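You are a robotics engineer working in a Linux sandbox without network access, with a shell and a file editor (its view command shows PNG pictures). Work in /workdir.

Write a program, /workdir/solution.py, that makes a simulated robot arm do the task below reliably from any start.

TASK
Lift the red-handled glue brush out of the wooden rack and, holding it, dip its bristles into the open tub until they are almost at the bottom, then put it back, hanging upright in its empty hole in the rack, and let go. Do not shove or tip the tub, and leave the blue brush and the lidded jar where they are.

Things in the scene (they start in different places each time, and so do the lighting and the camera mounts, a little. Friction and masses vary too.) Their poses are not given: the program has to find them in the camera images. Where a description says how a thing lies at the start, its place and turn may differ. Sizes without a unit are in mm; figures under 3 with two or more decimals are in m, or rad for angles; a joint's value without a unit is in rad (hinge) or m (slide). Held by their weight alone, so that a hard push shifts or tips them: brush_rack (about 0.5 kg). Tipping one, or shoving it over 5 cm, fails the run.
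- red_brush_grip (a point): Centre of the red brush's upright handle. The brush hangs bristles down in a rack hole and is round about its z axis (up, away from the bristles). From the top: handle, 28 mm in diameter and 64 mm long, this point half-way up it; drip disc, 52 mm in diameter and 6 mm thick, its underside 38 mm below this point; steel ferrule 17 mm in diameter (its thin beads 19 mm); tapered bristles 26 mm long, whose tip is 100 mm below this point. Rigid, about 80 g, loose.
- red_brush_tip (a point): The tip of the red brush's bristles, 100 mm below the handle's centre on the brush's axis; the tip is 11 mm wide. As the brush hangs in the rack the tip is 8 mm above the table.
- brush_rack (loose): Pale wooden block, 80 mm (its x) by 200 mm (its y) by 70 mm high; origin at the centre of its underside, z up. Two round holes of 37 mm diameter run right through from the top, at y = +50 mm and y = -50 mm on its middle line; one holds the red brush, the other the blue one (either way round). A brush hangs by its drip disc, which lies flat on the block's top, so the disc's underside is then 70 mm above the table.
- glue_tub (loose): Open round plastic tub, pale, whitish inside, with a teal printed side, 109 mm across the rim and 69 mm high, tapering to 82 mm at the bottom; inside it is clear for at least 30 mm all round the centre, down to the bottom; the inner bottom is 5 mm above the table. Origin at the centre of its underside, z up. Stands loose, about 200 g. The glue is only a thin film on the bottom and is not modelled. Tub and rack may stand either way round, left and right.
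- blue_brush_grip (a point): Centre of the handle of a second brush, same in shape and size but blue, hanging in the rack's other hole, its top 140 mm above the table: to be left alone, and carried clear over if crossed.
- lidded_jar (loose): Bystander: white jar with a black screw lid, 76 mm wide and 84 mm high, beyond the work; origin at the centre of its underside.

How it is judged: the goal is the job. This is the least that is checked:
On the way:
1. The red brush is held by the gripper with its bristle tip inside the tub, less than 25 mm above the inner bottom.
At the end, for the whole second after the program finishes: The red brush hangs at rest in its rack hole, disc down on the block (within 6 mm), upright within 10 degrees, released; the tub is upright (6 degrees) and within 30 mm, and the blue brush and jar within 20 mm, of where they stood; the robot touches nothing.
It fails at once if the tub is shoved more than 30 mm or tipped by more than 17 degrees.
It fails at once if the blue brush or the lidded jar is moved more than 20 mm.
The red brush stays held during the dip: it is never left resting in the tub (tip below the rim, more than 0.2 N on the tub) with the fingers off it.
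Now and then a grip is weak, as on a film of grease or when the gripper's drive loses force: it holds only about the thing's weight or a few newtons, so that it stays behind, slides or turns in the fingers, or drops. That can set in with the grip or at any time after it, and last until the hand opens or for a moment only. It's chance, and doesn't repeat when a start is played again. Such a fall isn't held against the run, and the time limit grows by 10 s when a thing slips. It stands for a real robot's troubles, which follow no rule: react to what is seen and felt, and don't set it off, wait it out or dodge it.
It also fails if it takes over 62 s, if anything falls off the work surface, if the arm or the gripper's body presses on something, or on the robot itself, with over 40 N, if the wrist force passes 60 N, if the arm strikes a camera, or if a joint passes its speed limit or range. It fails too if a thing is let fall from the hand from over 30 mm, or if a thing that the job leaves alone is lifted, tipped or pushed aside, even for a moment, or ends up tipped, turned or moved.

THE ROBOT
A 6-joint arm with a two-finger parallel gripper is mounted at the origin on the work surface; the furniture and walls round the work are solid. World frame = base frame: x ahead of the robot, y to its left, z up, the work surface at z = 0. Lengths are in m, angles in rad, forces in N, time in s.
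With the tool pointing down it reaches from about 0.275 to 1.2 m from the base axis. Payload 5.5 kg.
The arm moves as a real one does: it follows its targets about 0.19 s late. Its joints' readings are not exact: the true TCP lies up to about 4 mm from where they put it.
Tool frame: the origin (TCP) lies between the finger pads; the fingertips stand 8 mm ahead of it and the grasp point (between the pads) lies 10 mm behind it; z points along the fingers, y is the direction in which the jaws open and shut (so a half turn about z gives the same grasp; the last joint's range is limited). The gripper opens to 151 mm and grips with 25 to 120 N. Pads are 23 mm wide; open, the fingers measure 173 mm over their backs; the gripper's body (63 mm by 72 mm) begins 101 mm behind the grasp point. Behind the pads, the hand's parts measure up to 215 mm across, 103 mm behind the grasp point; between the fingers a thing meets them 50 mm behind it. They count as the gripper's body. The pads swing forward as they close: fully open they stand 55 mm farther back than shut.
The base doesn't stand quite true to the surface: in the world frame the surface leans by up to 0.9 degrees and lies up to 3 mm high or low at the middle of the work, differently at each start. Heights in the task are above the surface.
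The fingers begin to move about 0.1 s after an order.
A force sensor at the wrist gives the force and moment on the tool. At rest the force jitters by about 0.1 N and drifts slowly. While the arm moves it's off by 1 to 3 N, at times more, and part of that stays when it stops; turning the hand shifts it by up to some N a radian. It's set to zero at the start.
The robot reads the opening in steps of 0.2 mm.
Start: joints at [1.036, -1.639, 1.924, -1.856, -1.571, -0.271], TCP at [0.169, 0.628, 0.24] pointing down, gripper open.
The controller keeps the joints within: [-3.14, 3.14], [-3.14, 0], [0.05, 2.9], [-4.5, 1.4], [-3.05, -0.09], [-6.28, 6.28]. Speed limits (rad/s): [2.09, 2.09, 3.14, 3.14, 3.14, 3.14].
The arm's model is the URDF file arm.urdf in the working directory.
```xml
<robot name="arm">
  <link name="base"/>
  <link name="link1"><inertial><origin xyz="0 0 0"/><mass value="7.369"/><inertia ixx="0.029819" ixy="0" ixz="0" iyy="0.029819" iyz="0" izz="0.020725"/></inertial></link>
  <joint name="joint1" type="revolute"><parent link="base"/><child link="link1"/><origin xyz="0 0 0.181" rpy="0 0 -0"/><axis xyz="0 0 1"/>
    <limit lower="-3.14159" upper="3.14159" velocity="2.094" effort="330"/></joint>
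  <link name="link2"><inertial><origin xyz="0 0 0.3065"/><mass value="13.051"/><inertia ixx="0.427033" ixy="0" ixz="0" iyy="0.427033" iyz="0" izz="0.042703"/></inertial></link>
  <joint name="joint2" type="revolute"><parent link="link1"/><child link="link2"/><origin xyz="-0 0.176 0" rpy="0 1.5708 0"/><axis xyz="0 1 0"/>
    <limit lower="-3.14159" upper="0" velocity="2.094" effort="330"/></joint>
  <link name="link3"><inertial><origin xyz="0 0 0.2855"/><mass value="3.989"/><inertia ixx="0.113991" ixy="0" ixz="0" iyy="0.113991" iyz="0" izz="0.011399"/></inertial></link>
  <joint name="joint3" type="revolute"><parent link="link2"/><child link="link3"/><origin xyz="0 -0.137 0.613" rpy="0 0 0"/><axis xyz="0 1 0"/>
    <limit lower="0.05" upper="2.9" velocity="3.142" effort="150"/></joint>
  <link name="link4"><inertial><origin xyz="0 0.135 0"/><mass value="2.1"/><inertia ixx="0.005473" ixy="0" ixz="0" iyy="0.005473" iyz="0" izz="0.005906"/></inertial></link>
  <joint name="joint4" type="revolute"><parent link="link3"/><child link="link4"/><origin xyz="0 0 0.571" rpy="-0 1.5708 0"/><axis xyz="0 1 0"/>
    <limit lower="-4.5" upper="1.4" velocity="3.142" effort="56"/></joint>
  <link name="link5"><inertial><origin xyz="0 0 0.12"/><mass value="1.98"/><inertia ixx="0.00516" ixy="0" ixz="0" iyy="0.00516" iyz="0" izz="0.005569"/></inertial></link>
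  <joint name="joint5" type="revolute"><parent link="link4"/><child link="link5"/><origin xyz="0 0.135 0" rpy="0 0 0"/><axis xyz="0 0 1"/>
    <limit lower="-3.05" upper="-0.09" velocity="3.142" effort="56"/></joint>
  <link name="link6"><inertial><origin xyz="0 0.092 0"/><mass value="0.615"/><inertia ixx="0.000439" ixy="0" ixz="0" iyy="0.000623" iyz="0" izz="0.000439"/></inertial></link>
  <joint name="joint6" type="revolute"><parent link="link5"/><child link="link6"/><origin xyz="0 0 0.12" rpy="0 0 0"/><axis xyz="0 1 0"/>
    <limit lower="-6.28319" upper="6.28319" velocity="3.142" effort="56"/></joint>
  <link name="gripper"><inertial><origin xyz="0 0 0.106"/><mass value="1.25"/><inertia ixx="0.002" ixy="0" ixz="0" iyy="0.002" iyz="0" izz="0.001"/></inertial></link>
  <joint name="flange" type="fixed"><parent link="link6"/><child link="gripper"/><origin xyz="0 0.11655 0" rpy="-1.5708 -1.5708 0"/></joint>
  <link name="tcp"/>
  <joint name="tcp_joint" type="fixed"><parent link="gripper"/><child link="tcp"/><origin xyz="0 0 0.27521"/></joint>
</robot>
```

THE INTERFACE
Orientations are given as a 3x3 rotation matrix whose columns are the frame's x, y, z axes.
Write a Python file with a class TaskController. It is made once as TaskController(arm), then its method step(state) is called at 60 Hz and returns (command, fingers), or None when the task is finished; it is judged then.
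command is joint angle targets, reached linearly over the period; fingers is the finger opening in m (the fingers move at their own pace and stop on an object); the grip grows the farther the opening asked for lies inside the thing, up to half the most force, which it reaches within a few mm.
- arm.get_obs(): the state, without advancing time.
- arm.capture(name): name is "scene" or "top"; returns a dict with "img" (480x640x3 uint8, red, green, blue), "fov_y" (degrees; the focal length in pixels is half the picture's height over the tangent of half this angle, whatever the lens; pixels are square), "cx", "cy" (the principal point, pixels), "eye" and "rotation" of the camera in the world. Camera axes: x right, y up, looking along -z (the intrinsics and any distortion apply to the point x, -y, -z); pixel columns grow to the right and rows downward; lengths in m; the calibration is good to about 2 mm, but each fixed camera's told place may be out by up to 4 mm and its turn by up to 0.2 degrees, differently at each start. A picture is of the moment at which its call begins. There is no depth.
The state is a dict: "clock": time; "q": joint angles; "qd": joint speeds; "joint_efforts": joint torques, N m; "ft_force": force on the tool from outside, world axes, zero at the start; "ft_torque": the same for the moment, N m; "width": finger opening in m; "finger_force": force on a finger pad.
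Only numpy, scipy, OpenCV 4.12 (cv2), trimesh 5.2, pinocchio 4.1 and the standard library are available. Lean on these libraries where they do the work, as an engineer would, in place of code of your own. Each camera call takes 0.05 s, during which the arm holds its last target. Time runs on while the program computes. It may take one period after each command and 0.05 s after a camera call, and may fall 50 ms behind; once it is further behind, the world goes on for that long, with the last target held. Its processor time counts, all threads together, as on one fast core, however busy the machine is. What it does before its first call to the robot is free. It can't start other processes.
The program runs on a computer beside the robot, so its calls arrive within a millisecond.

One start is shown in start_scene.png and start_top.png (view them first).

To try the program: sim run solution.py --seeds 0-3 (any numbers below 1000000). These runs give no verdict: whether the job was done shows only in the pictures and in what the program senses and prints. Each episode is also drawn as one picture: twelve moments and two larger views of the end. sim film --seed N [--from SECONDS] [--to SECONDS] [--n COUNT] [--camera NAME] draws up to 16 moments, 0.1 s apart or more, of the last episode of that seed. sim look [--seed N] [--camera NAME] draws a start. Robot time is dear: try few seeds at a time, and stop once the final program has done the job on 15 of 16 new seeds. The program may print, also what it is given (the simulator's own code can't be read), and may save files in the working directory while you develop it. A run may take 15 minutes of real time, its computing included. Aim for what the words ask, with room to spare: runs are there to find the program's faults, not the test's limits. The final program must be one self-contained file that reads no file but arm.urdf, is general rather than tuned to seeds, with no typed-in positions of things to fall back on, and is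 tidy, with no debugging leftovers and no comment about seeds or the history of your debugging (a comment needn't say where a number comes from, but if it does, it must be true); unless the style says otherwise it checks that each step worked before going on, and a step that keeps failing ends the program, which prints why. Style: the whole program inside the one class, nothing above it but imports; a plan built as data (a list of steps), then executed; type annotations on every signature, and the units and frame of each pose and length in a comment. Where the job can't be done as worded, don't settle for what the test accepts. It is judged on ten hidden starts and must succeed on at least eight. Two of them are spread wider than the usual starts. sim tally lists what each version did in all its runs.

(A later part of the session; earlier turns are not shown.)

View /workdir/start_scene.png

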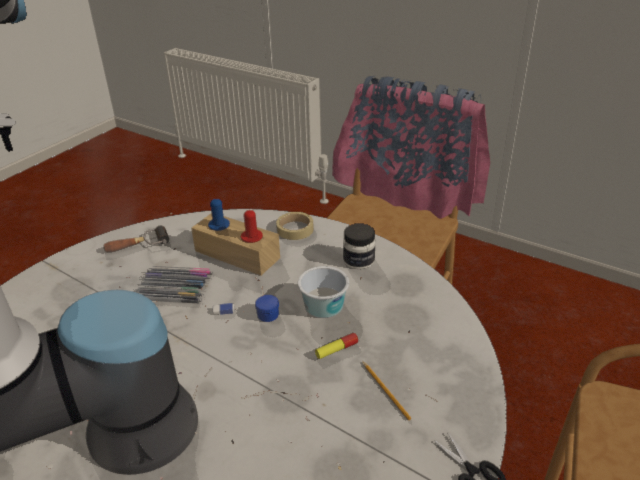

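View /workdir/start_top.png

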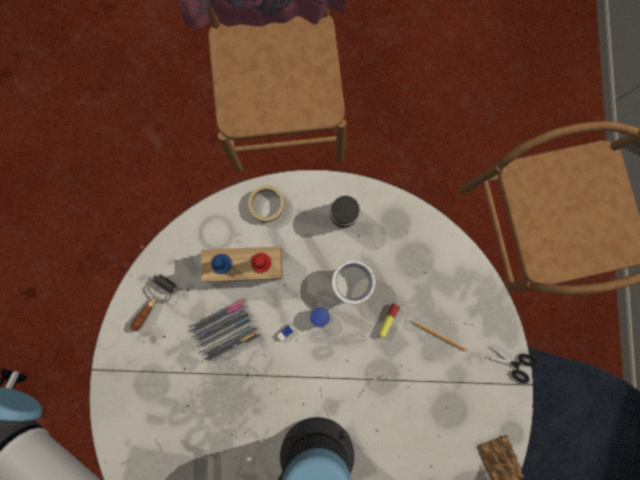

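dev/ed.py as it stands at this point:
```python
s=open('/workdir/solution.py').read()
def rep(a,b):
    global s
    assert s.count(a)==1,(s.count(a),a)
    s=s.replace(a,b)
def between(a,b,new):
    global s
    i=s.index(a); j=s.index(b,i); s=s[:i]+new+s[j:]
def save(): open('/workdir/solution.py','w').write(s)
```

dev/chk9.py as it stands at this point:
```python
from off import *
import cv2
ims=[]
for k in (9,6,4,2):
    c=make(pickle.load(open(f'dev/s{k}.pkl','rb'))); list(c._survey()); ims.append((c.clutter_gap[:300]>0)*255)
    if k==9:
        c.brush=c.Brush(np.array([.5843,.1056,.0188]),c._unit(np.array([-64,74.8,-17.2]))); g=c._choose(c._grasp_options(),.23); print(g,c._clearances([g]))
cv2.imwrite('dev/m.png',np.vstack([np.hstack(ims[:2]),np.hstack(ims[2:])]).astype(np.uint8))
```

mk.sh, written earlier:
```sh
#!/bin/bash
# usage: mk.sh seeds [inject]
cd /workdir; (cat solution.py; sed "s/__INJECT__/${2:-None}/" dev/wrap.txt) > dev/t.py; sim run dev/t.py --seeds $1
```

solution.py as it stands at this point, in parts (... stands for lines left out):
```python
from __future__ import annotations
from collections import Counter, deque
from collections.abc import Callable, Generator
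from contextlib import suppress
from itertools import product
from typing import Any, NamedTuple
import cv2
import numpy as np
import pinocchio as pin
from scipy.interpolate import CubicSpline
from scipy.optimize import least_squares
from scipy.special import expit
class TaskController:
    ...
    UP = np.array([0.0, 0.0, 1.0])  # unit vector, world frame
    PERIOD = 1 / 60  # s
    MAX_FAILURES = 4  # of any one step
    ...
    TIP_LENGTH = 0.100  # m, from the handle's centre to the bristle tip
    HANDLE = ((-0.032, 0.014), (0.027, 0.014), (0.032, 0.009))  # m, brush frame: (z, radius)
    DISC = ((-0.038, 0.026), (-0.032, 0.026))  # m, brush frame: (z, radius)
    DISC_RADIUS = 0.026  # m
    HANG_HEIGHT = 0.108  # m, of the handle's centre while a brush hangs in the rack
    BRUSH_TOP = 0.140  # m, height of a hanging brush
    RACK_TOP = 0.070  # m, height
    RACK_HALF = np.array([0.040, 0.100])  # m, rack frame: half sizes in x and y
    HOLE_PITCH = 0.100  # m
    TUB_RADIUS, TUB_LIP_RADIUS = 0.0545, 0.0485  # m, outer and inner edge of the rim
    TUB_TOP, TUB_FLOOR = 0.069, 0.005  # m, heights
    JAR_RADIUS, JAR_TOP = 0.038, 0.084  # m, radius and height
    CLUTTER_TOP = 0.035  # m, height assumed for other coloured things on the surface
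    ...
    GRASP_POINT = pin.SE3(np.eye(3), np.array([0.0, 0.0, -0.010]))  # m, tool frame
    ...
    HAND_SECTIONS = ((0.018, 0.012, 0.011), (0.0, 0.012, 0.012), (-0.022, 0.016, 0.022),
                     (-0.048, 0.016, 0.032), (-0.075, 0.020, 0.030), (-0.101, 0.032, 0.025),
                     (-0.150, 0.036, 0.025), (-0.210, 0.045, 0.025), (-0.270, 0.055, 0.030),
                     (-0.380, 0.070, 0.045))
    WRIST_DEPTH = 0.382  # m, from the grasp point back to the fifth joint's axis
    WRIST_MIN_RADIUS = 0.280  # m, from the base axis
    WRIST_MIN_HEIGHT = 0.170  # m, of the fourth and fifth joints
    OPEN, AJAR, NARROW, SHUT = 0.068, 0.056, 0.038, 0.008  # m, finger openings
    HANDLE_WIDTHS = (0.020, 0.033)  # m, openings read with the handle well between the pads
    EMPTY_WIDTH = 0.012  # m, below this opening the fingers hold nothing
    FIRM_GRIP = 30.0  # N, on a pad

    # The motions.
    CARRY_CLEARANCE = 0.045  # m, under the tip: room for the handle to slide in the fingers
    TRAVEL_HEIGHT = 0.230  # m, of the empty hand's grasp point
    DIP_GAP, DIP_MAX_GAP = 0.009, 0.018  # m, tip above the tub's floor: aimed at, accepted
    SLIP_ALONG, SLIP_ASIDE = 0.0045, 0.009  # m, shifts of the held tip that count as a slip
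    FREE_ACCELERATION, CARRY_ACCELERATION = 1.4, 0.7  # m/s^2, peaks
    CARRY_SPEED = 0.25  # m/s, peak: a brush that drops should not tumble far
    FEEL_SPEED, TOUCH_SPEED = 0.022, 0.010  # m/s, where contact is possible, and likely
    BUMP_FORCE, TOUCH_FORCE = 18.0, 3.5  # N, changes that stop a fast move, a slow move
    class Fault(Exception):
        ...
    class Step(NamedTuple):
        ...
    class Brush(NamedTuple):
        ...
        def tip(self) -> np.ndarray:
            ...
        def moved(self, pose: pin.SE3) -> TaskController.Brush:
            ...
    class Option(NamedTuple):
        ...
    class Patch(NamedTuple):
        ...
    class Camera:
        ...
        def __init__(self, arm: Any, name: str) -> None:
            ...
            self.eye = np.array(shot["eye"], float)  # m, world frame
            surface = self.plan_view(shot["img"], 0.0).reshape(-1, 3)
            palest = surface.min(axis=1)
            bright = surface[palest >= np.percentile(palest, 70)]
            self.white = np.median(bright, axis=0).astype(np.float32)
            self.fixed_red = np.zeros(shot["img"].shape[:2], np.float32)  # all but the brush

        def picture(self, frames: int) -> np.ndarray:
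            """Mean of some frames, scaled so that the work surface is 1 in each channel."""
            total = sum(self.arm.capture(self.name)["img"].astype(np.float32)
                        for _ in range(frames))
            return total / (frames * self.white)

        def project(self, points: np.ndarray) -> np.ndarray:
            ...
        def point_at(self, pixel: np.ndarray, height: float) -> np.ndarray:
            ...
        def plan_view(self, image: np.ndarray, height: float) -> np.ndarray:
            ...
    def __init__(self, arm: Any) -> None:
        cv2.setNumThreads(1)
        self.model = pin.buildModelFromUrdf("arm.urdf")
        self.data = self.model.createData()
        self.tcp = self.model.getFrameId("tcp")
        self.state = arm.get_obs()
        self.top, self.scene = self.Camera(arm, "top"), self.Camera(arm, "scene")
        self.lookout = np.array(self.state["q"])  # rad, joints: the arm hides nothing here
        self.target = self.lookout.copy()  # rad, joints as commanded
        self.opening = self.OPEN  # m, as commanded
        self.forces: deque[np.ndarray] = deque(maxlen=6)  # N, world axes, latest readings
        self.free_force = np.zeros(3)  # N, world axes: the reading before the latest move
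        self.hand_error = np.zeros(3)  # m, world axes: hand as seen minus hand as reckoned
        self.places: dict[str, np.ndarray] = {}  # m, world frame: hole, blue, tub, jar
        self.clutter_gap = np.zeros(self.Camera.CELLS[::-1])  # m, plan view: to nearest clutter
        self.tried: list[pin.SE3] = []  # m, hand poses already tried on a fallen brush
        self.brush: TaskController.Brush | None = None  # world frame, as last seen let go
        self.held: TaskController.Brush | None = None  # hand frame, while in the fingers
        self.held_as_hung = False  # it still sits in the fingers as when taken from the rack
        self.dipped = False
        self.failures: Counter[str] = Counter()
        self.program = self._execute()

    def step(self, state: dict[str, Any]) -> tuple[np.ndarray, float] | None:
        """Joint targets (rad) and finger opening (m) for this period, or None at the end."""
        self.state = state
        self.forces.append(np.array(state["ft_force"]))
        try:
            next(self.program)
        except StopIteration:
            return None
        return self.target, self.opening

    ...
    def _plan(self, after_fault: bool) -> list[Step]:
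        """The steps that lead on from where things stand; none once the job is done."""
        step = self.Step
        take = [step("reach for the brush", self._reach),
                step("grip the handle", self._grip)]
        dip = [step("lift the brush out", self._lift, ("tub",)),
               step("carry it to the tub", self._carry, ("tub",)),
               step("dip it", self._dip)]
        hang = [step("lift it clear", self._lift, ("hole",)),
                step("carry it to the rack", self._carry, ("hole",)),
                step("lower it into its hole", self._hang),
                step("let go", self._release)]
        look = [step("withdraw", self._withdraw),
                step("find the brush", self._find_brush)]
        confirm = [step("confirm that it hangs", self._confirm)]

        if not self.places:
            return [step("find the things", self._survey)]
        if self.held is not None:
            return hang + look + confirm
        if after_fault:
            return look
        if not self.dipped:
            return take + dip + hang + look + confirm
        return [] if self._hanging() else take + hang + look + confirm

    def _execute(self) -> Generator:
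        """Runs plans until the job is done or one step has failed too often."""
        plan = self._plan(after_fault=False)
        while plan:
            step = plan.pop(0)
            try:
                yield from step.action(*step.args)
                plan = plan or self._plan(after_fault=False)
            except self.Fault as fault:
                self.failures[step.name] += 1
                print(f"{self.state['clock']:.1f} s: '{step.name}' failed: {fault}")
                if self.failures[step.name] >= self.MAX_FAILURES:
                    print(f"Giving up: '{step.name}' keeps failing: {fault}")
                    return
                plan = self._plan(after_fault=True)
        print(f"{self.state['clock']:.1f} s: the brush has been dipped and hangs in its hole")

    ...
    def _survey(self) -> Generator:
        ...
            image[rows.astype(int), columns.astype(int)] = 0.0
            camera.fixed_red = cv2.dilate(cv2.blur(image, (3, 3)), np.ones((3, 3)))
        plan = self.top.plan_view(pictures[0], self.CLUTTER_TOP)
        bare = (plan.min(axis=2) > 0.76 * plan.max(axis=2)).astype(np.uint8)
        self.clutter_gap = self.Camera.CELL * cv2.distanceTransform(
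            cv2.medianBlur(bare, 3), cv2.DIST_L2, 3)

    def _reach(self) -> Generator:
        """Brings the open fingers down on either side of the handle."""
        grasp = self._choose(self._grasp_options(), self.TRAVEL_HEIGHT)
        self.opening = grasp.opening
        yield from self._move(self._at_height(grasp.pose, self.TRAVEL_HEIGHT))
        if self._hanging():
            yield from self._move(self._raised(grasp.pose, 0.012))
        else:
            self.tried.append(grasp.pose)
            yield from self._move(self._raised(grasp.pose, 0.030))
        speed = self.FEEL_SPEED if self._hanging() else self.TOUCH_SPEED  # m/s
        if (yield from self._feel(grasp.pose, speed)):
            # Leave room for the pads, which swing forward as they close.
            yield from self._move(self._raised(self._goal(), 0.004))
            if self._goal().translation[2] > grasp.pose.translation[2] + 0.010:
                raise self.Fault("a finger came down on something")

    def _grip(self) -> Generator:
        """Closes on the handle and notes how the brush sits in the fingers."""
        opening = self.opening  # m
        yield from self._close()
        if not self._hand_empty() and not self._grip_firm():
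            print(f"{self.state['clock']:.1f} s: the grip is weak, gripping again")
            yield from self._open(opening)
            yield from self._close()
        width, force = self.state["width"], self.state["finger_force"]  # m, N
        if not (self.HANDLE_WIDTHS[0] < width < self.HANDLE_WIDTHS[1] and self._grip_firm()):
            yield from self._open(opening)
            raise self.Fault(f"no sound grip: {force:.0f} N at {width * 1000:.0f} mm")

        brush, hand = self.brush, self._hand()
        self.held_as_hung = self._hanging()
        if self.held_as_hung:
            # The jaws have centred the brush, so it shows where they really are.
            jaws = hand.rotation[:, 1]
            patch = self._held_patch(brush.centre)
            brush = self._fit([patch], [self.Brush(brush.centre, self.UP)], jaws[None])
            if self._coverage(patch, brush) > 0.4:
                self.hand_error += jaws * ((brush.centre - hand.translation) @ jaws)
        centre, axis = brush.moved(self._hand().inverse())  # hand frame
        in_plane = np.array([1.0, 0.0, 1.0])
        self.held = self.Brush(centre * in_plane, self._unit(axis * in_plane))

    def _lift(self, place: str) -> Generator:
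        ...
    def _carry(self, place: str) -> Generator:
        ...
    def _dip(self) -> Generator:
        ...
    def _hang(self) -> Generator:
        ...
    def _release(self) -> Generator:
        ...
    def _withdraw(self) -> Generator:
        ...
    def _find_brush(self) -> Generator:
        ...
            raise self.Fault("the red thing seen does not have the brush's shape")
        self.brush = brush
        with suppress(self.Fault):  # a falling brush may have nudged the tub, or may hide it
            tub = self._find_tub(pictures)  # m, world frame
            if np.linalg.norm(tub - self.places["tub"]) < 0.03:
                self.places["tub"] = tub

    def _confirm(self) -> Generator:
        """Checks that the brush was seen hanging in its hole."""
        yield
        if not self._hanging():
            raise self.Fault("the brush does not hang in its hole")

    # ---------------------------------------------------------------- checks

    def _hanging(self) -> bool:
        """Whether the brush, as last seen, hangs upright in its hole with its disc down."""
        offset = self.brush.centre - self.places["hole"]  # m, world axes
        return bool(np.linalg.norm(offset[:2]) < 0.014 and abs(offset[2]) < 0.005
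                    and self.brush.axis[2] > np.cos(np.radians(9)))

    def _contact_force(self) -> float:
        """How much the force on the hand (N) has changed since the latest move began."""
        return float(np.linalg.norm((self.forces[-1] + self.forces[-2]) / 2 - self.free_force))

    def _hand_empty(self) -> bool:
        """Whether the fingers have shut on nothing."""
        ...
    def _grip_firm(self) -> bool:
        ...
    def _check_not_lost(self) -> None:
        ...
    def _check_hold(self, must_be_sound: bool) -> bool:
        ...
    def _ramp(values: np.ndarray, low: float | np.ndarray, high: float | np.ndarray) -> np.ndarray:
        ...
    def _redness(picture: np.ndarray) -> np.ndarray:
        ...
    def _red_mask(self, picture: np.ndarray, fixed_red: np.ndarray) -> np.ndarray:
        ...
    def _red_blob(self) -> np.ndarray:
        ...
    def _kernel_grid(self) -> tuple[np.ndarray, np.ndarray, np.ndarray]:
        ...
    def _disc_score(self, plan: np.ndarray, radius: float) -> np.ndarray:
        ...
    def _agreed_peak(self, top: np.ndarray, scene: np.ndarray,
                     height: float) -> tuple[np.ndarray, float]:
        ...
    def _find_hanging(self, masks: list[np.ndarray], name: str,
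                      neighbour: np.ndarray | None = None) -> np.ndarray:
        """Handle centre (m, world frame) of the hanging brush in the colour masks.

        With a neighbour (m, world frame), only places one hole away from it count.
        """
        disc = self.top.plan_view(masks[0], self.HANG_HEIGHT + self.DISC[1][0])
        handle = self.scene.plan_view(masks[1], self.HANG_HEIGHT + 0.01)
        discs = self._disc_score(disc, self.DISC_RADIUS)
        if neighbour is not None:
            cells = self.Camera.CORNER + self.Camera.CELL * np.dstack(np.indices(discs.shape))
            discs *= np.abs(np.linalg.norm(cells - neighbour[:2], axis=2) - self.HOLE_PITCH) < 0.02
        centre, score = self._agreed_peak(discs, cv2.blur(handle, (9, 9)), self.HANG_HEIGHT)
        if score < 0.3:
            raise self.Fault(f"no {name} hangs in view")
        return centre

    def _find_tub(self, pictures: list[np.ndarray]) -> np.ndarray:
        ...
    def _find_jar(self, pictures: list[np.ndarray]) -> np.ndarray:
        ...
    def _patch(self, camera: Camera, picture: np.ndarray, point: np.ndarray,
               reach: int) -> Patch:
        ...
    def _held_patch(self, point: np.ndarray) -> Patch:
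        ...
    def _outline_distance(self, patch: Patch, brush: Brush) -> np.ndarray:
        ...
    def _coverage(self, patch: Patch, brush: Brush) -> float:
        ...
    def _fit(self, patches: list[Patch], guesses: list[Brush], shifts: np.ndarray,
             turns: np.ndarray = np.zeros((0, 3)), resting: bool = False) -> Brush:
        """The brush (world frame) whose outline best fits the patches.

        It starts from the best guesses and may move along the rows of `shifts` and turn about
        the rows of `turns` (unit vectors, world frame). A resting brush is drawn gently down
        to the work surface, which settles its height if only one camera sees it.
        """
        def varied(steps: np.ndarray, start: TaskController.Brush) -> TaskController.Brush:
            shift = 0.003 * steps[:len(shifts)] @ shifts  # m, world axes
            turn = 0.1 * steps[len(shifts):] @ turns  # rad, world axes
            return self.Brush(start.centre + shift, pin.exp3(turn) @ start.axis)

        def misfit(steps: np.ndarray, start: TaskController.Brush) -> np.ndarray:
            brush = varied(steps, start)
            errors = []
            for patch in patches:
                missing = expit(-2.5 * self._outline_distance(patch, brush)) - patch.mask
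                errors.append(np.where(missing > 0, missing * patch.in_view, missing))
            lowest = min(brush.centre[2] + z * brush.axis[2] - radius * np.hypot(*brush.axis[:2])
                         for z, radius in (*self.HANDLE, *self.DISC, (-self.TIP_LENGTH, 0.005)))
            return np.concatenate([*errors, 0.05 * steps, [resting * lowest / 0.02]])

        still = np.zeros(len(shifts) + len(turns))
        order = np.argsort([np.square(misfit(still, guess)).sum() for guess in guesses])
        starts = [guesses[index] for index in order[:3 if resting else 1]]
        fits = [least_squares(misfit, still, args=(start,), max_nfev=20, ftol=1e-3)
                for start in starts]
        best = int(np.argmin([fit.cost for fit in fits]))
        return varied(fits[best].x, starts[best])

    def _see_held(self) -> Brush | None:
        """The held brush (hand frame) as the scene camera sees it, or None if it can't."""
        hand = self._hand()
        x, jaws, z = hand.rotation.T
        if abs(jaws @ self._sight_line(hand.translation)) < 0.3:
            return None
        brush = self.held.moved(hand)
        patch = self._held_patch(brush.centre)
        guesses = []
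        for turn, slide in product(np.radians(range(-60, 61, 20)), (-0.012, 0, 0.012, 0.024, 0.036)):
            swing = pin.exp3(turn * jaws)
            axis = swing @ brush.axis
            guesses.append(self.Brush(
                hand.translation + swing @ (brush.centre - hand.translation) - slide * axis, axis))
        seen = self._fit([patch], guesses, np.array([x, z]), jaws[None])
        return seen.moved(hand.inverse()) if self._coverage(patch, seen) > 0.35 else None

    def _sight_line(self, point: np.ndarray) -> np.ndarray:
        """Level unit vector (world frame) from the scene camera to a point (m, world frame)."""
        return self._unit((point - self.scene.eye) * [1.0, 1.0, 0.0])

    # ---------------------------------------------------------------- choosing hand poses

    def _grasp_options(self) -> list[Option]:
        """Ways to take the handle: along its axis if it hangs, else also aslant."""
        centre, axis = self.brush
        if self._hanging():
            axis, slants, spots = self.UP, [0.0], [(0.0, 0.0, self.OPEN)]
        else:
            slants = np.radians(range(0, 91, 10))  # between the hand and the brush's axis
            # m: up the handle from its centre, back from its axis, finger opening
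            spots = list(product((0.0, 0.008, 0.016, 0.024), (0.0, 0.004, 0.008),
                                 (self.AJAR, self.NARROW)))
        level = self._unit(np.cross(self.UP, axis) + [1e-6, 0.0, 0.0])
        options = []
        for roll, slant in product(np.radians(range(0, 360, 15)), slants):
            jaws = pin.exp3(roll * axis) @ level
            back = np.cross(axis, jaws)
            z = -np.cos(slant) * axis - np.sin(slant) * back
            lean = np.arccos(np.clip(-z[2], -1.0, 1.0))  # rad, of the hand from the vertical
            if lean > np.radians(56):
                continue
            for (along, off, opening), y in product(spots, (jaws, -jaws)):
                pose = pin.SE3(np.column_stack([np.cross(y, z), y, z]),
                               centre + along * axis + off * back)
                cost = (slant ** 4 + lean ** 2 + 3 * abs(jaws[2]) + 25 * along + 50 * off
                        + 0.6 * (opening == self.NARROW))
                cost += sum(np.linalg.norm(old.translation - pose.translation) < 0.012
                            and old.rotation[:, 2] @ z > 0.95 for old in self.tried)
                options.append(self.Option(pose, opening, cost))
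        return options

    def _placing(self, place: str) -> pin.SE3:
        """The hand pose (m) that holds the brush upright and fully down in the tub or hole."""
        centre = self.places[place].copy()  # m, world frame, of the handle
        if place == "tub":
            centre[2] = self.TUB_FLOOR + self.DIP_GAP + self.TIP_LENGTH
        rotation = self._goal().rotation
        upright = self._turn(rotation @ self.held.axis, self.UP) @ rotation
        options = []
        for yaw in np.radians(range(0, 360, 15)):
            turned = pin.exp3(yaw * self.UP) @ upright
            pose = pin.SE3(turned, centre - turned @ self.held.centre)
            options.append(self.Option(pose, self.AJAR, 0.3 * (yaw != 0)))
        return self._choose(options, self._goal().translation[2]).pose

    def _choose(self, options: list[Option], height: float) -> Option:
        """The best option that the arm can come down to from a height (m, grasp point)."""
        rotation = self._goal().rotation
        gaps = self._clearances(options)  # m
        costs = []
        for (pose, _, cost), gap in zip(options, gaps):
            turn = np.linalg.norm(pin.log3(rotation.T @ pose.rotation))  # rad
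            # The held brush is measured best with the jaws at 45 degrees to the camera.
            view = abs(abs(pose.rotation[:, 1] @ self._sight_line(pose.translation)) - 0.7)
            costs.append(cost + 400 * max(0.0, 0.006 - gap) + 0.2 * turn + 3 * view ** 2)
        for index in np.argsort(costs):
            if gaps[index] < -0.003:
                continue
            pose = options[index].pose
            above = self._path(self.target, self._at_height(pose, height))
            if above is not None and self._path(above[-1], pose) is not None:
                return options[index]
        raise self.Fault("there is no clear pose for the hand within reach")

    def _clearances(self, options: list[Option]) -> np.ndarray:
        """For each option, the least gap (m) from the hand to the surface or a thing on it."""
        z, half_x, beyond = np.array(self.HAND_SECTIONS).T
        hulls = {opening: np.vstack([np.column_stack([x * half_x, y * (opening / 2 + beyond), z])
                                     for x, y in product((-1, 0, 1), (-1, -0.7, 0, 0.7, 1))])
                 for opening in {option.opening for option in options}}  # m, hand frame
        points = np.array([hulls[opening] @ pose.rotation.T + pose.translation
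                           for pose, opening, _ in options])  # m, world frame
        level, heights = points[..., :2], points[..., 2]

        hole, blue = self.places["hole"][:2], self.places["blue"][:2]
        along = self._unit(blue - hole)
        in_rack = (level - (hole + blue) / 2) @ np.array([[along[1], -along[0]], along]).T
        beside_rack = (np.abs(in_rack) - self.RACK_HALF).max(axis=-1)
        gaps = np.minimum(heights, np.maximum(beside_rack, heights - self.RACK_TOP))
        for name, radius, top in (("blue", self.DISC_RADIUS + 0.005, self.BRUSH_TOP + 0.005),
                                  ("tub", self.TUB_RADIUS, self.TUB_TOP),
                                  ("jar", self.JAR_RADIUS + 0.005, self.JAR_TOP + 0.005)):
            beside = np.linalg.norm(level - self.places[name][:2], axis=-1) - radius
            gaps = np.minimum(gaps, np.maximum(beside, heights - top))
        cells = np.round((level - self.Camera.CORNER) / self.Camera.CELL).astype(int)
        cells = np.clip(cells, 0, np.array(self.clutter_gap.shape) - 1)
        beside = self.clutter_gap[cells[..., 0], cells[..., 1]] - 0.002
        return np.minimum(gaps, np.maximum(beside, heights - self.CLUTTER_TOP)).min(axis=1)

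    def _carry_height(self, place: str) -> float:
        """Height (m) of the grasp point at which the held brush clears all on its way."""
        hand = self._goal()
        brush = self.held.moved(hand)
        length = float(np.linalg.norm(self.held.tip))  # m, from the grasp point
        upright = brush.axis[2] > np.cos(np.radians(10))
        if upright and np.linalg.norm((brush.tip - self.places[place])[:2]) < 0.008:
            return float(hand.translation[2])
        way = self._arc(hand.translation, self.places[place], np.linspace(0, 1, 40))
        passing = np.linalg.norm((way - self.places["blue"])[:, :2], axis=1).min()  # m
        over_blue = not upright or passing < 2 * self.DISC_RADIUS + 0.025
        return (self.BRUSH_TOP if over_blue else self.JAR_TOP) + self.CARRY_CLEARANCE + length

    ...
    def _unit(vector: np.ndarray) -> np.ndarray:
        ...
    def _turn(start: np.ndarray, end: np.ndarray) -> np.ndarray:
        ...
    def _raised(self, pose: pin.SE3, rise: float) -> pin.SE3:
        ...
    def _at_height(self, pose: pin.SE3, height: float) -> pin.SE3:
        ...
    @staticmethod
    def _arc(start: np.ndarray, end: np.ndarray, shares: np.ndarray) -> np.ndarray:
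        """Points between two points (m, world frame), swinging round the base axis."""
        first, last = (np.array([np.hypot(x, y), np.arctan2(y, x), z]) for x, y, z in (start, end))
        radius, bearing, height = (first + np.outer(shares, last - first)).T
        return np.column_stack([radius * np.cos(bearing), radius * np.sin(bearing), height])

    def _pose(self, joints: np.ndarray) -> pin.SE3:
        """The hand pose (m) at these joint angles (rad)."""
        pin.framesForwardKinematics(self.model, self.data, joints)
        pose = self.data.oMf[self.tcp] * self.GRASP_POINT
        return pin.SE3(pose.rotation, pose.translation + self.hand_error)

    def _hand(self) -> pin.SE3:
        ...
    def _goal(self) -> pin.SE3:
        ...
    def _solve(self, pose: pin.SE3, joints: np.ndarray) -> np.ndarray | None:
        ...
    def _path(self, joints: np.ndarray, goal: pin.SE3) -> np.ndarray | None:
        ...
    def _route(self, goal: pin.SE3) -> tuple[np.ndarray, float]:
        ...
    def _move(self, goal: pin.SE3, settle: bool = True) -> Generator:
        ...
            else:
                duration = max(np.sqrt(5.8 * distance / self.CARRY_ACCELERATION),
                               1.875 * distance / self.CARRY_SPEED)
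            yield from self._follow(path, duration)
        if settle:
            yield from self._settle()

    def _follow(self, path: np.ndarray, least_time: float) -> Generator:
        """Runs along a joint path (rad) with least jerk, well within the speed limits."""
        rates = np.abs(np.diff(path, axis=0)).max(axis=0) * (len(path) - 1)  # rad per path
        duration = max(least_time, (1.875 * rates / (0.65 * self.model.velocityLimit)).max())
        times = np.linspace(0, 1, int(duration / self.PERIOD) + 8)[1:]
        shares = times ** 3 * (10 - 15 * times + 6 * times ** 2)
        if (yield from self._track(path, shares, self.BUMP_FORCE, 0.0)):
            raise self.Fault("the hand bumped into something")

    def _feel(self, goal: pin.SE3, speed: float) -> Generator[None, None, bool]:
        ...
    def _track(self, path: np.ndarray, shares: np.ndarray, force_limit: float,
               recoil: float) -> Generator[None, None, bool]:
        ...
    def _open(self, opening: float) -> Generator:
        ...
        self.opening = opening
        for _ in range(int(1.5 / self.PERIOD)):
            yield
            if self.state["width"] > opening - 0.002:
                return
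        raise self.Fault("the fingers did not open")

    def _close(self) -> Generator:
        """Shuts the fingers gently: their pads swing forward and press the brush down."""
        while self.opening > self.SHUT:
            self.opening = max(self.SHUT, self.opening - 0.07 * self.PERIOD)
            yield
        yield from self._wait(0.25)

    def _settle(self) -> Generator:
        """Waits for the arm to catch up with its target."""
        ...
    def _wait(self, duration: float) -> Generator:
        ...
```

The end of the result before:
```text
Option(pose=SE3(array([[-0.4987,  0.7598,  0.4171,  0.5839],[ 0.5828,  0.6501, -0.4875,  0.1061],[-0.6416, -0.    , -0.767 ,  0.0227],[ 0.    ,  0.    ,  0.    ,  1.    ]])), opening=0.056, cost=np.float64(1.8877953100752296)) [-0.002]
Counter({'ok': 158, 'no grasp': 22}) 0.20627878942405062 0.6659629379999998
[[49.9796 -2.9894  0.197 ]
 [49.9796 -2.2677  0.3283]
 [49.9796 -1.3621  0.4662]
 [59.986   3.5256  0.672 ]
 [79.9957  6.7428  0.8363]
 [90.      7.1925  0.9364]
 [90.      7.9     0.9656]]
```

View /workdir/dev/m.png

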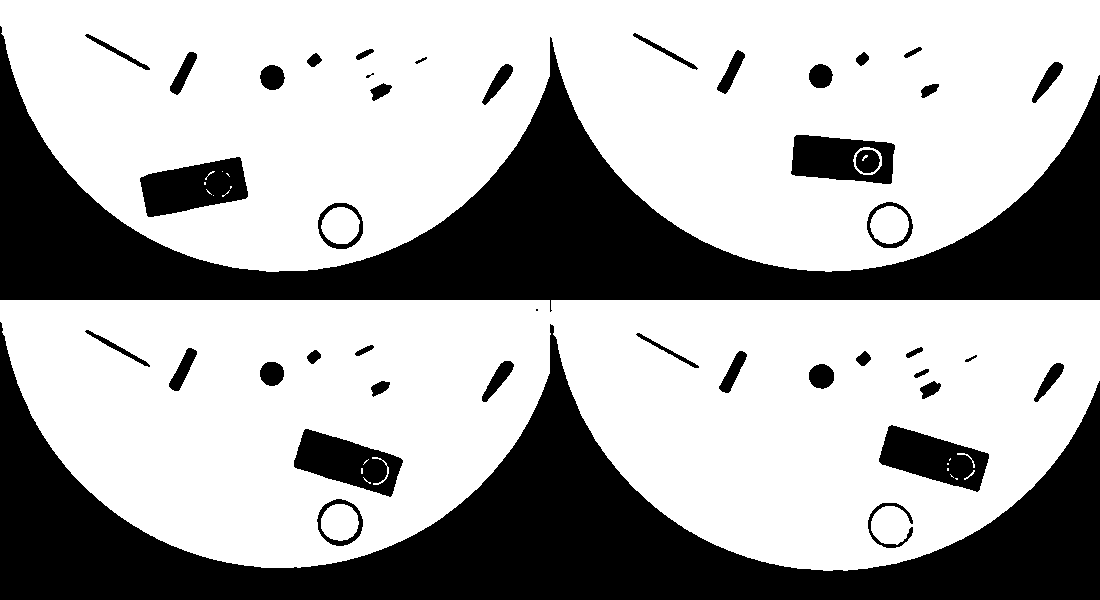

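```bash
cd /workdir; python3 - <<'E'
import sys; sys.path.insert(0,'dev')
from ed import *
rep("400 * max(0.0, 0.006 - gap) + 0.2 * turn + 3 * view ** 2)","500 * np.maximum(0.0, 0.006 - gap).sum() + 0.2 * turn\n                         + 3 * view ** 2)")
rep("if gaps[index] < -0.003:","if gaps[index].min() < -0.003:")
rep('"""For each option, the least gap (m) from the hand to the surface or a thing on it."""','"""For each option, the hand\'s least gaps (m) to the surface and to each thing on it."""')
between("        beside_rack = ","    def _carry_height",'''        cells = np.round((level - self.Camera.CORNER) / self.Camera.CELL).astype(int)
        cells = np.clip(cells, 0, np.array(self.clutter_gap.shape) - 1)
        # m: each obstacle as the points' level distance from its side, and its height
        obstacles = [((np.abs(in_rack) - self.RACK_HALF).max(axis=-1), self.RACK_TOP),
                     (self.clutter_gap[cells[..., 0], cells[..., 1]] - 0.002, self.CLUTTER_TOP)]
        for name, radius, top in (("blue", self.DISC_RADIUS + 0.005, self.BRUSH_TOP + 0.005),
                                  ("tub", self.TUB_RADIUS, self.TUB_TOP),
                                  ("jar", self.JAR_RADIUS + 0.005, self.JAR_TOP + 0.005)):
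            obstacles.append((np.linalg.norm(level - self.places[name][:2], axis=-1) - radius, top))
        gaps = [heights] + [np.maximum(beside, heights - top) for beside, top in obstacles]
        return np.min(gaps, axis=2).T

''')
save()
E
export OMP_NUM_THREADS=1; python3 dev/chk9.py; cp dev/wrap.txt dev/wrap0.txt; cat >> dev/wrap.txt <<'E'
    def _grasp_options(s):
        o = super()._grasp_options()
        return o if s._hanging() else [x for x in o if -x.pose.rotation[:, 2] @ s.brush.axis < 0.1]
E
dev/mk.sh 9 "('carry it to the tub',1,1.6,0.031,0.8)"| cut -c1-190; cp dev/wrap0.txt dev/wrap.txt
```

```text
Option(pose=SE3(array([[-0.5635,  0.7598,  0.3242,  0.5834],[ 0.6586,  0.6501, -0.3789,  0.1066],[-0.4986, -0.    , -0.8668,  0.0267],[ 0.    ,  0.    ,  0.    ,  1.    ]])), opening=0.056, cost=np.float64(2.900456292142439)) [[ 0.0051  0.1214 -0.002   0.1476  0.0127  0.0945]]
seed 9: ran (54.68 s, 1.47 s of it while the program computed)
  peaks (forces smoothed over 0.04 s; joint_speed as a share of its limit): {'wrist_N': 14.13, 'joint_speed': 0.61}
  printed:
      0.1-  0.1 find the things    p[169.5 627.5 250. ] w150.8 f0 F0 brush [ 582.7 -205.7  108. ] axis [  0.   0. 100.] {'hole': array([ 582.7, -205.7,  108. ]), 'blue': array([ 562., -112.,
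      0.1-  5.1 reach for the brus p[ 582.7 -205.6  108.2] w68.0 f0 F4  feel:False,0.2
      5.1-  6.2 grip the handle    p[ 587.  -207.   108.4] w25.5 f43 F9 err [ 4.  -1.1  0. ] held [0.2 0.  0.4] [  -0.    0. -100.] z [   0.1   -0.1 -100. ]
      6.2-  8.0 lift the brush out p[ 586.7 -206.7  284.9] w25.8 f35 F3  see:[ 0.8 -0.  -1.5]
    INJECT 9.55
      8.0- 10.6 carry it to the tu p[456.3 123.1 285.5] w11.4 f0 F3 
    10.6 s: 'carry it to the tub' failed: the brush slipped out of the fingers
     10.6- 12.8 withdraw           p[173.9 626.1 250.1] w8.0 f0 F4 
     12.8- 13.1 find the brush     p[173.5 626.4 250. ] w8.0 f0 F0 brush [590.5 108.5  18.1] axis [-49.2  85.9 -14.1]
     13.1- 20.3 reach for the brus p[590.1 109.4  38.7] w56.1 f0 F16  feel:True,8.5
    20.3 s: 'reach for the brush' failed: a finger came down on something
     20.3- 23.9 withdraw           p[173.7 626.3 249.9] w56.1 f0 F5 
     23.9- 24.2 find the brush     p[173.5 626.4 250. ] w56.1 f0 F1 brush [590.5 108.6  18.1] axis [-49.6  85.8 -13.5]
     24.2- 31.3 reach for the brus p[590.2 109.5  38.6] w56.1 f0 F18  feel:True,8.4
    31.3 s: 'reach for the brush' failed: a finger came down on something
     31.3- 35.0 withdraw           p[173.7 626.3 249.9] w56.1 f0 F3 
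     35.0- 35.2 find the brush     p[173.5 626.4 249.9] w56.1 f0 F1 brush [590.5 108.6  18.1] axis [-49.7  85.6 -13.9]
     35.2- 42.3 reach for the brus p[582.2 123.2  38. ] w56.1 f0 F13  feel:True,10.2
    42.3 s: 'reach for the brush' failed: a finger came down on something
     42.3- 45.9 withdraw           p[173.7 626.3 249.9] w56.1 f0 F4 
     45.9- 46.1 find the brush     p[173.4 626.4 249.9] w56.1 f0 F1 brush [590.5 108.6  18.1] axis [-49.1  85.9 -14.4]
     46.1- 53.3 reach for the brus p[590.1 109.6  38.7] w56.1 f0 F17  feel:True,8.6
    53.3 s: 'reach for the brush' failed: a finger came down on something
    Giving up: 'reach for the brush' keeps failing: a finger came down on something
    key 0.42050
seed 9 drawn, picture: /workdir/pics/film_33_9.png
1 run
```

```bash
cd /workdir; python3 - <<'E'
import sys; sys.path.insert(0,'dev')
from ed import *
rep("FIRM_GRIP = 30.0","FIRM_GRIP = 48.0")
rep("    OPEN, AJAR, NARROW, SHUT = 0.068, 0.056, 0.038, 0.008  # m, finger openings\n",
    "    OPEN, AJAR, NARROW, SHUT = 0.068, 0.056, 0.044, 0.008  # m, openings for the handle\n    PINCH_OPEN = 0.032  # m, opening for the disc\n")
rep("        self.tried: list[pin.SE3] = []  # m, hand poses already tried on a fallen brush\n","")
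rep("        self.dipped = False\n","        self.missed = False  # the latest try at the handle came to nothing\n        self.dipped = False\n")
rep('''                cost += sum(np.linalg.norm(old.translation - pose.translation) < 0.012
                            and old.rotation[:, 2] @ z > 0.95 for old in self.tried)
''','')
between("        step = self.Step\n","    def _execute(",'''        step = self.Step
        dip = [step("lift the brush out", self._lift, ("tub",)),
               step("carry it to the tub", self._carry, ("tub",)),
               step("dip it", self._dip)]
        hang = [step("lift it clear", self._lift, ("hole",)),
                step("carry it to the rack", self._carry, ("hole",)),
                step("lower it into its hole", self._hang),
                step("let go", self._release)]
        look = [step("withdraw", self._withdraw),
                step("find the brush", self._find_brush)]
        finish = hang + look + [step("confirm that it hangs", self._confirm_hanging)]
        free = [step("pinch the fallen brush's disc", self._pinch_disc),
                step("lay it in the open", self._lay_in_open),
                *look,
                step("confirm that its handle is free", self._confirm_free)]

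        if not self.places:
            return [step("find the things", self._survey)]
        if self.held is not None:
            return finish
        if after_fault:
            return look
        if self.dipped and self._hanging():
            return []
        grasp = self._best_grasp()
        if self._lying() and (grasp is None or self.missed):
            return free
        take = [step("reach for the brush", self._reach, (grasp,)),
                step("grip the handle", self._grip)]
        return take + ([] if self.dipped else dip) + finish

''')
between("    def _reach(self)","    def _grip(",'''    def _reach(self, grasp: Option | None) -> Generator:
        """Brings the open fingers down on either side of the handle."""
        if grasp is None:
            raise self.Fault("there is no room for the hand at the handle")
        self.missed = True
        yield from self._approach(grasp, 0.012 if self._hanging() else 0.020)
        speed = self.FEEL_SPEED if self._hanging() else self.TOUCH_SPEED  # m/s
        if (yield from self._feel(grasp.pose, speed)):
            # Leave room for the pads, which swing forward as they close.
            yield from self._move(self._raised(self._goal(), 0.004))
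            if self._goal().translation[2] > grasp.pose.translation[2] + 0.010:
                raise self.Fault("a finger came down on something")

''')
import ed
ed.s=ed.s.replace("yield from self._close()","yield from self._close(self.SHUT)")
rep('''        brush, hand = self.brush, self._hand()
''','''        self.missed = False
        brush, hand = self.brush, self._hand()
''')
rep('''    def _close(self) -> Generator:
        """Shuts the fingers gently: their pads swing forward and press the brush down."""
        while self.opening > self.SHUT:
            self.opening = max(self.SHUT,''','''    def _close(self, opening: float) -> Generator:
        """Closes the fingers (m) gently: their pads swing forward and press the brush down."""
        while self.opening > opening:
            self.opening = max(opening,''')
rep('''    def _confirm(self) -> Generator:''','''    def _confirm_hanging(self) -> Generator:''')
rep('''    # ---------------------------------------------------------------- checks
''','''    def _pinch_disc(self) -> Generator:
        """Takes a lying brush by the top of its disc, which is free where the handle is not."""
        centre, axis = self.brush
        down = self._unit(axis[2] * axis - self.UP)
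        reach = self.HANDLE[0][1] + self.HAND_SECTIONS[0][0]  # m: a fingertip on the handle
        point = centre + np.mean(self.DISC, axis=0)[0] * axis - reach * down  # m, world frame
        grasp = self._choose(
            [self.Option(pin.SE3(np.column_stack([np.cross(y, down), y, down]), point),
                         self.PINCH_OPEN, 0.0) for y in (axis, -axis)], self.TRAVEL_HEIGHT)
        if grasp is None:
            raise self.Fault("there is no room for the hand at the disc")
        yield from self._approach(grasp, 0.012)
        if not (yield from self._feel(self._raised(grasp.pose, -0.010), self.TOUCH_SPEED)):
            raise self.Fault("the fingers did not meet the brush")
        yield from self._move(self._raised(self._goal(), 0.001))
        yield from self._close(0.0)
        if self.state["width"] < 0.001 or self.state["finger_force"] < self.FIRM_GRIP / 3:
            raise self.Fault("the disc is not held")

    def _lay_in_open(self) -> Generator:
        """Lays the pinched brush where there is most room, its handle away from the base."""
        hand = self._goal()
        spot = self._open_spot(hand.translation)  # m, world frame
        spot[2] = hand.translation[2] - self._lowest(self.brush)
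        outward = self._turn(self.brush.axis * [1, 1, 0], spot * [1, 1, 0]) @ hand.rotation
        yield from self._move(self._at_height(hand, self.TRAVEL_HEIGHT), settle=False)
        down = self.Option(pin.SE3(outward, spot), self.opening, 0.0)
        yield from self._approach(down, 0.012)
        touched = yield from self._feel(self._raised(down.pose, -0.012), self.TOUCH_SPEED)
        yield from self._open(self.PINCH_OPEN)
        self.missed = False
        if not touched:
            raise self.Fault("the brush did not touch down")

    def _confirm_free(self) -> Generator:
        """Checks that the brush, as last seen, can be taken by its handle."""
        yield
        if self._best_grasp() is None:
            raise self.Fault("there is still no room for the hand at the handle")

    # ---------------------------------------------------------------- checks
''')
rep('''    def _contact_force(''','''    def _lying(self) -> bool:
        """Whether the brush, as last seen, lies on its side."""
        return bool(abs(self.brush.axis[2]) < 0.55)

    def _contact_force(''')
between("            lowest = min(brush.centre","        still = np.zeros",'''            height = self._lowest(brush) if resting else 0.0  # m
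            return np.concatenate([*errors, 0.05 * steps, [height / 0.02]])

''')
rep('''    def _pose(self, joints''','''    def _lowest(self, brush: Brush) -> float:
        """Height (m) of the lowest point of a brush (world frame)."""
        return min(brush.centre[2] + z * brush.axis[2] - radius * np.hypot(*brush.axis[:2])
                   for z, radius in (*self.HANDLE, *self.DISC, (-self.TIP_LENGTH, 0.005)))

    def _pose(self, joints''')
rep('''    def _grasp_options(self)''','''    def _best_grasp(self) -> Option | None:
        """The best way to take the handle; a lying brush is only taken with room to spare."""
        return self._choose(self._grasp_options(), self.TRAVEL_HEIGHT,
                            0.003 if self._lying() else -0.003)

    def _grasp_options(self)''')
rep('''        return self._choose(options, self._goal().translation[2]).pose
''','''        best = self._choose(options, self._goal().translation[2])
        if best is None:
            raise self.Fault(f"there is no room for the hand at the {place}")
        return best.pose
''')
rep('''    def _choose(self, options: list[Option], height: float) -> Option:
        """The best option that the arm can come down to from a height (m, grasp point)."""
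''','''    def _choose(self, options: list[Option], height: float,
                least_gap: float = -0.003) -> Option | None:
        """The best option that keeps a gap (m) and can be reached from a height (m), if any."""
''')
rep("if gaps[index].min() < -0.003:","if gaps[index].min() < least_gap:")
rep('''        raise self.Fault("there is no clear pose for the hand within reach")
''','''        return None
''')
rep('''    def _carry_height(''','''    def _open_spot(self, near: np.ndarray) -> np.ndarray:
        """A point of the surface (m, world frame) in easy reach with room all round it."""
        cells = self.Camera.cells()  # m, world x and y
        room = np.minimum(self.clutter_gap, 0.1)  # m
        for name, radius in (("tub", self.TUB_RADIUS), ("jar", self.JAR_RADIUS)):
            room = np.minimum(room, np.linalg.norm(cells - self.places[name][:2], axis=2) - radius)
        score = room - 0.03 * np.linalg.norm(cells - near[:2], axis=2)
        score[np.linalg.norm(cells, axis=2) < self.WRIST_MIN_RADIUS + 0.15] = -np.inf
        return np.append(cells[np.unravel_index(score.argmax(), score.shape)], 0.0)

    def _carry_height(''')
rep('''        def picture(self''','''        @classmethod
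        def cells(cls) -> np.ndarray:
            """World x and y (m) of each cell of a plan view."""
            return cls.CORNER + cls.CELL * np.dstack(np.indices(cls.CELLS[::-1]))

        def picture(self''')
rep('''            cells = self.Camera.CORNER + self.Camera.CELL * np.dstack(np.indices(discs.shape))
            discs *= np.abs(np.linalg.norm(cells - neighbour[:2], axis=2) - self.HOLE_PITCH) < 0.02
''','''            apart = np.linalg.norm(self.Camera.cells() - neighbour[:2], axis=2)  # m
            discs *= np.abs(apart - self.HOLE_PITCH) < 0.02
''')
rep('''    def _follow(self''','''    def _approach(self, option: Option, short: float) -> Generator:
        """Travels to above an option's pose and comes down to a little (m) short of it."""
        self.opening = option.opening
        yield from self._move(self._at_height(option.pose, self.TRAVEL_HEIGHT))
        yield from self._move(self._raised(option.pose, short))

    def _follow(self''')
rep("(0.65 * self.model.velocityLimit)","(0.75 * self.model.velocityLimit)")
save()
E
dev/mk.sh 9 "('carry it to the tub',1,1.6,0.031,0.8)"| cut -c1-190
```

```text
seed 9: ran (63.08 s, 1.64 s of it while the program computed)
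  peaks (forces smoothed over 0.04 s; joint_speed as a share of its limit): {'wrist_N': 9.93, 'joint_speed': 0.7}
  printed:
      0.1-  0.1 find the things    p[169.5 627.5 250. ] w150.8 f0 F0 brush [ 582.7 -205.7  108. ] axis [  0.   0. 100.] {'hole': array([ 582.7, -205.7,  108. ]), 'blue': array([ 562., -112.,
      0.1-  4.8 reach for the brus p[ 582.7 -205.6  108.2] w68.0 f0 F5  feel:False,0.2
      4.8-  6.0 grip the handle    p[ 587.1 -207.   108.5] w24.9 f59 F10 err [ 4.  -1.1  0. ] held [0.1 0.  0.5] [  -0.    0. -100.] z [   0.1   -0.1 -100. ]
      6.0-  7.7 lift the brush out p[ 586.8 -206.7  285. ] w24.9 f60 F7  see:[ 1.  -0.  -1.1]
    INJECT 9.2833
      7.7- 10.3 carry it to the tu p[456.3 123.1 285.5] w11.4 f0 F3 
    10.3 s: 'carry it to the tub' failed: the brush slipped out of the fingers
     10.3- 12.4 withdraw           p[173.8 626.2 250. ] w8.0 f0 F5 
     12.4- 12.6 find the brush     p[173.6 626.4 250. ] w8.0 f0 F0 brush [584.4 105.7  18.8] axis [-64.2  74.7 -17.2]
     12.6- 20.1 pinch the fallen b p[604.2  83.4  52.4] w2.5 f47 F12  feel:True,4.0
     20.1- 26.4 lay it in the open p[558.1 243.9  53.6] w30.1 f0 F10  feel:True,12.0
     26.4- 29.6 withdraw           p[173.7 626.3 249.9] w32.0 f0 F5 
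     29.6- 29.8 find the brush     p[173.5 626.4 250. ] w32.0 f0 F1 brush [586.6 262.7  18.1] axis [ 89.5  39.  -21.6]
     29.8- 30.5 confirm that its h p[173.5 626.4 250. ] w32.0 f0 F0 
     30.5- 36.2 reach for the brus p[588.2 263.3  26. ] w56.1 f0 F4  feel:False,0.1
     36.2- 37.1 grip the handle    p[588.3 263.4  26.3] w22.8 f61 F6 err [ 4.  -1.1  0. ] held [ 5.4 -0.   6.4] [ 76.6   0.  -64.3] z [-72.7 -31.6 -61. ]
     37.1- 39.3 lift the brush out p[588.3 263.4 284.8] w22.8 f60 F5  see:[-7.9  0.   2.3]
     39.3- 42.4 carry it to the tu p[447.1 124.1 285.3] w22.8 f61 F3  see:[ 8.  -0.   6.5]
     42.4- 45.4 dip it             p[446.5 119.4 116.9] w22.8 f61 F3  feel:False,0.2 see:[ 4.6 -0.   3.8]
     45.4- 47.2 lift it clear      p[446.6 119.3 287.9] w22.8 f61 F3  see:[ 1.4 -0.   1.4]
     47.2- 50.2 carry it to the ra p[ 580.9 -221.1  288.2] w22.8 f61 F3  see:[-0.3 -0.  -0.5]
     50.2- 56.3 lower it into its  p[ 581.  -220.9  112.5] w22.8 f61 F11  see:[-1.2 -0.  -1.3] feel:False,0.1 feel:True,8.5 see:[-1.  -0.  -0.3]
     56.3- 56.6 let go             p[ 581.  -220.9  113.1] w55.2 f0 F1 
     56.6- 60.8 withdraw           p[173.9 626.3 250. ] w56.1 f0 F5 
     60.8- 61.0 find the brush     p[173.5 626.4 250. ] w56.1 f0 F1 brush [ 585.6 -206.   107.2] axis [  1.8   1.3 100. ]
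     61.0- 61.7 confirm that it ha p[173.5 626.4 250. ] w56.1 f0 F1 
    61.7 s: the brush has been dipped and hangs in its hole
    key 0.42050
seed 9 drawn, picture: /workdir/pics/film_34_9.png
1 run
```

View /workdir/pics/film_34_9.png

```bash
cd /workdir; dev/mk.sh 6 "('carry it to the rack',1,0.8,0.031,0.4)"| cut -c1-190
```

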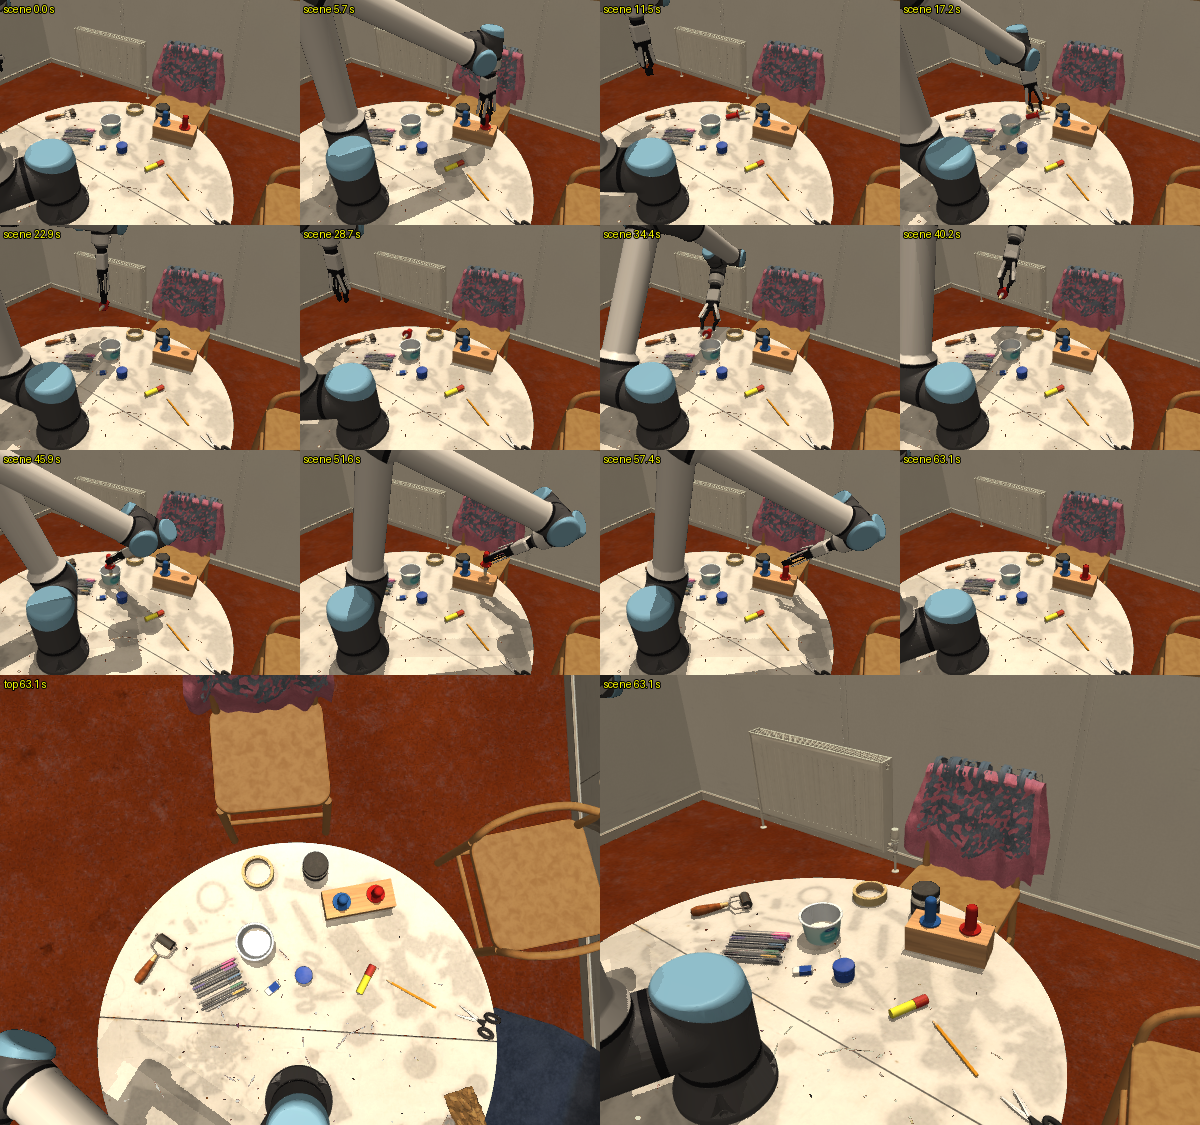

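```text
seed 6: ran (41.96 s, 0.96 s of it while the program computed)
  peaks (forces smoothed over 0.04 s; joint_speed as a share of its limit): {'wrist_N': 11.42, 'joint_speed': 0.69}
  printed:
      0.1-  0.1 find the things    p[169.5 627.5 250. ] w150.8 f0 F0 brush [515.9 -14.7 108. ] axis [  0.   0. 100.] {'hole': array([515.9, -14.7, 108. ]), 'blue': array([520.,  82., 108.]),
      0.1-  4.7 reach for the brus p[515.8 -14.7 108.1] w68.0 f0 F5  feel:False,0.1
      4.7-  5.8 grip the handle    p[518.7 -15.5 108.5] w24.9 f59 F10 err [ 2.4 -0.7  0. ] held [0.  0.  0.5] [  -0.    0. -100.] z [   0.1   -0.  -100. ]
      5.8-  7.0 lift the brush out p[518.3 -15.3 186.7] w24.7 f63 F7 
    7.0 s: 'lift the brush out' failed: the grip has gone weak
      7.0-  7.0 lift it clear      p[518.3 -15.3 186.7] w24.7 f63 F0  see:[-2.8 -0.   1.1]
      7.0-  7.4 carry it to the ra p[516.2 -14.8 187. ] w24.7 f63 F1  see:[-2.7  0.   1.2]
      7.4- 12.2 lower it into its  p[515.9 -14.7 111.4] w24.7 f63 F14  see:[-2.3 -0.   1.2] feel:False,0.2 feel:True,8.9 see:[-1.4  0.   1.9]
     12.2- 12.5 let go             p[515.9 -14.7 111.8] w54.6 f0 F1 
     12.5- 15.6 withdraw           p[172.4 626.6 250. ] w56.1 f0 F4 
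     15.6- 15.9 find the brush     p[172.  626.9 250. ] w56.1 f0 F0 brush [518.4 -14.1 106.5] axis [ 3.1  1.6 99.9]
     15.9- 16.5 confirm that it ha p[171.9 626.8 250. ] w56.1 f0 F0 
     16.5- 20.7 reach for the brus p[518.4 -14.2 106.8] w68.0 f0 F5  feel:False,0.2
     20.7- 21.8 grip the handle    p[519.9 -14.6 107. ] w24.9 f59 F10 err [ 3.5 -1.   0. ] held [ 0.1 -0.   0.5] [  -0.    0. -100.] z [   0.1   -0.  -100. ]
     21.8- 23.3 lift the brush out p[519.5 -14.5 229. ] w24.9 f60 F7  see:[ 1.6 -0.  -1.3]
     23.3- 24.8 carry it to the tu p[ 446.2 -143.8  229.4] w24.9 f60 F2  see:[0.9 0.  0.1]
     24.8- 27.6 dip it             p[ 445.9 -144.   114.6] w24.9 f60 F2  feel:False,0.1 see:[-1.7 -0.  -0.1]
     27.6- 29.0 lift it clear      p[ 446.  -144.1  229. ] w24.9 f60 F2  see:[-0.3 -0.  -0.1]
     29.0- 30.6 carry it to the ra p[515.6 -15.1 229.4] w24.9 f60 F2  see:[ 1.2  0.  -1.2]
     30.6- 36.2 lower it into its  p[515.9 -14.7 107.6] w24.9 f60 F14  see:[-1.4 -0.  -1. ] feel:False,0.1 feel:True,5.1 see:[-0.4  0.  -0.4]
     36.2- 36.6 let go             p[515.9 -14.8 108. ] w54.8 f0 F1 
     36.6- 39.7 withdraw           p[173.5 626.3 250. ] w56.1 f0 F5 
     39.7- 40.0 find the brush     p[173.1 626.6 250. ] w56.1 f0 F0 brush [516.8 -15.1 106.6] axis [ 3.   1.7 99.9]
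     40.0- 40.7 confirm that it ha p[173.1 626.5 250.1] w56.1 f0 F0 
    40.7 s: the brush has been dipped and hangs in its hole
    key 0.43375
seed 6 drawn, picture: /workdir/pics/film_35_6.png
1 run
```

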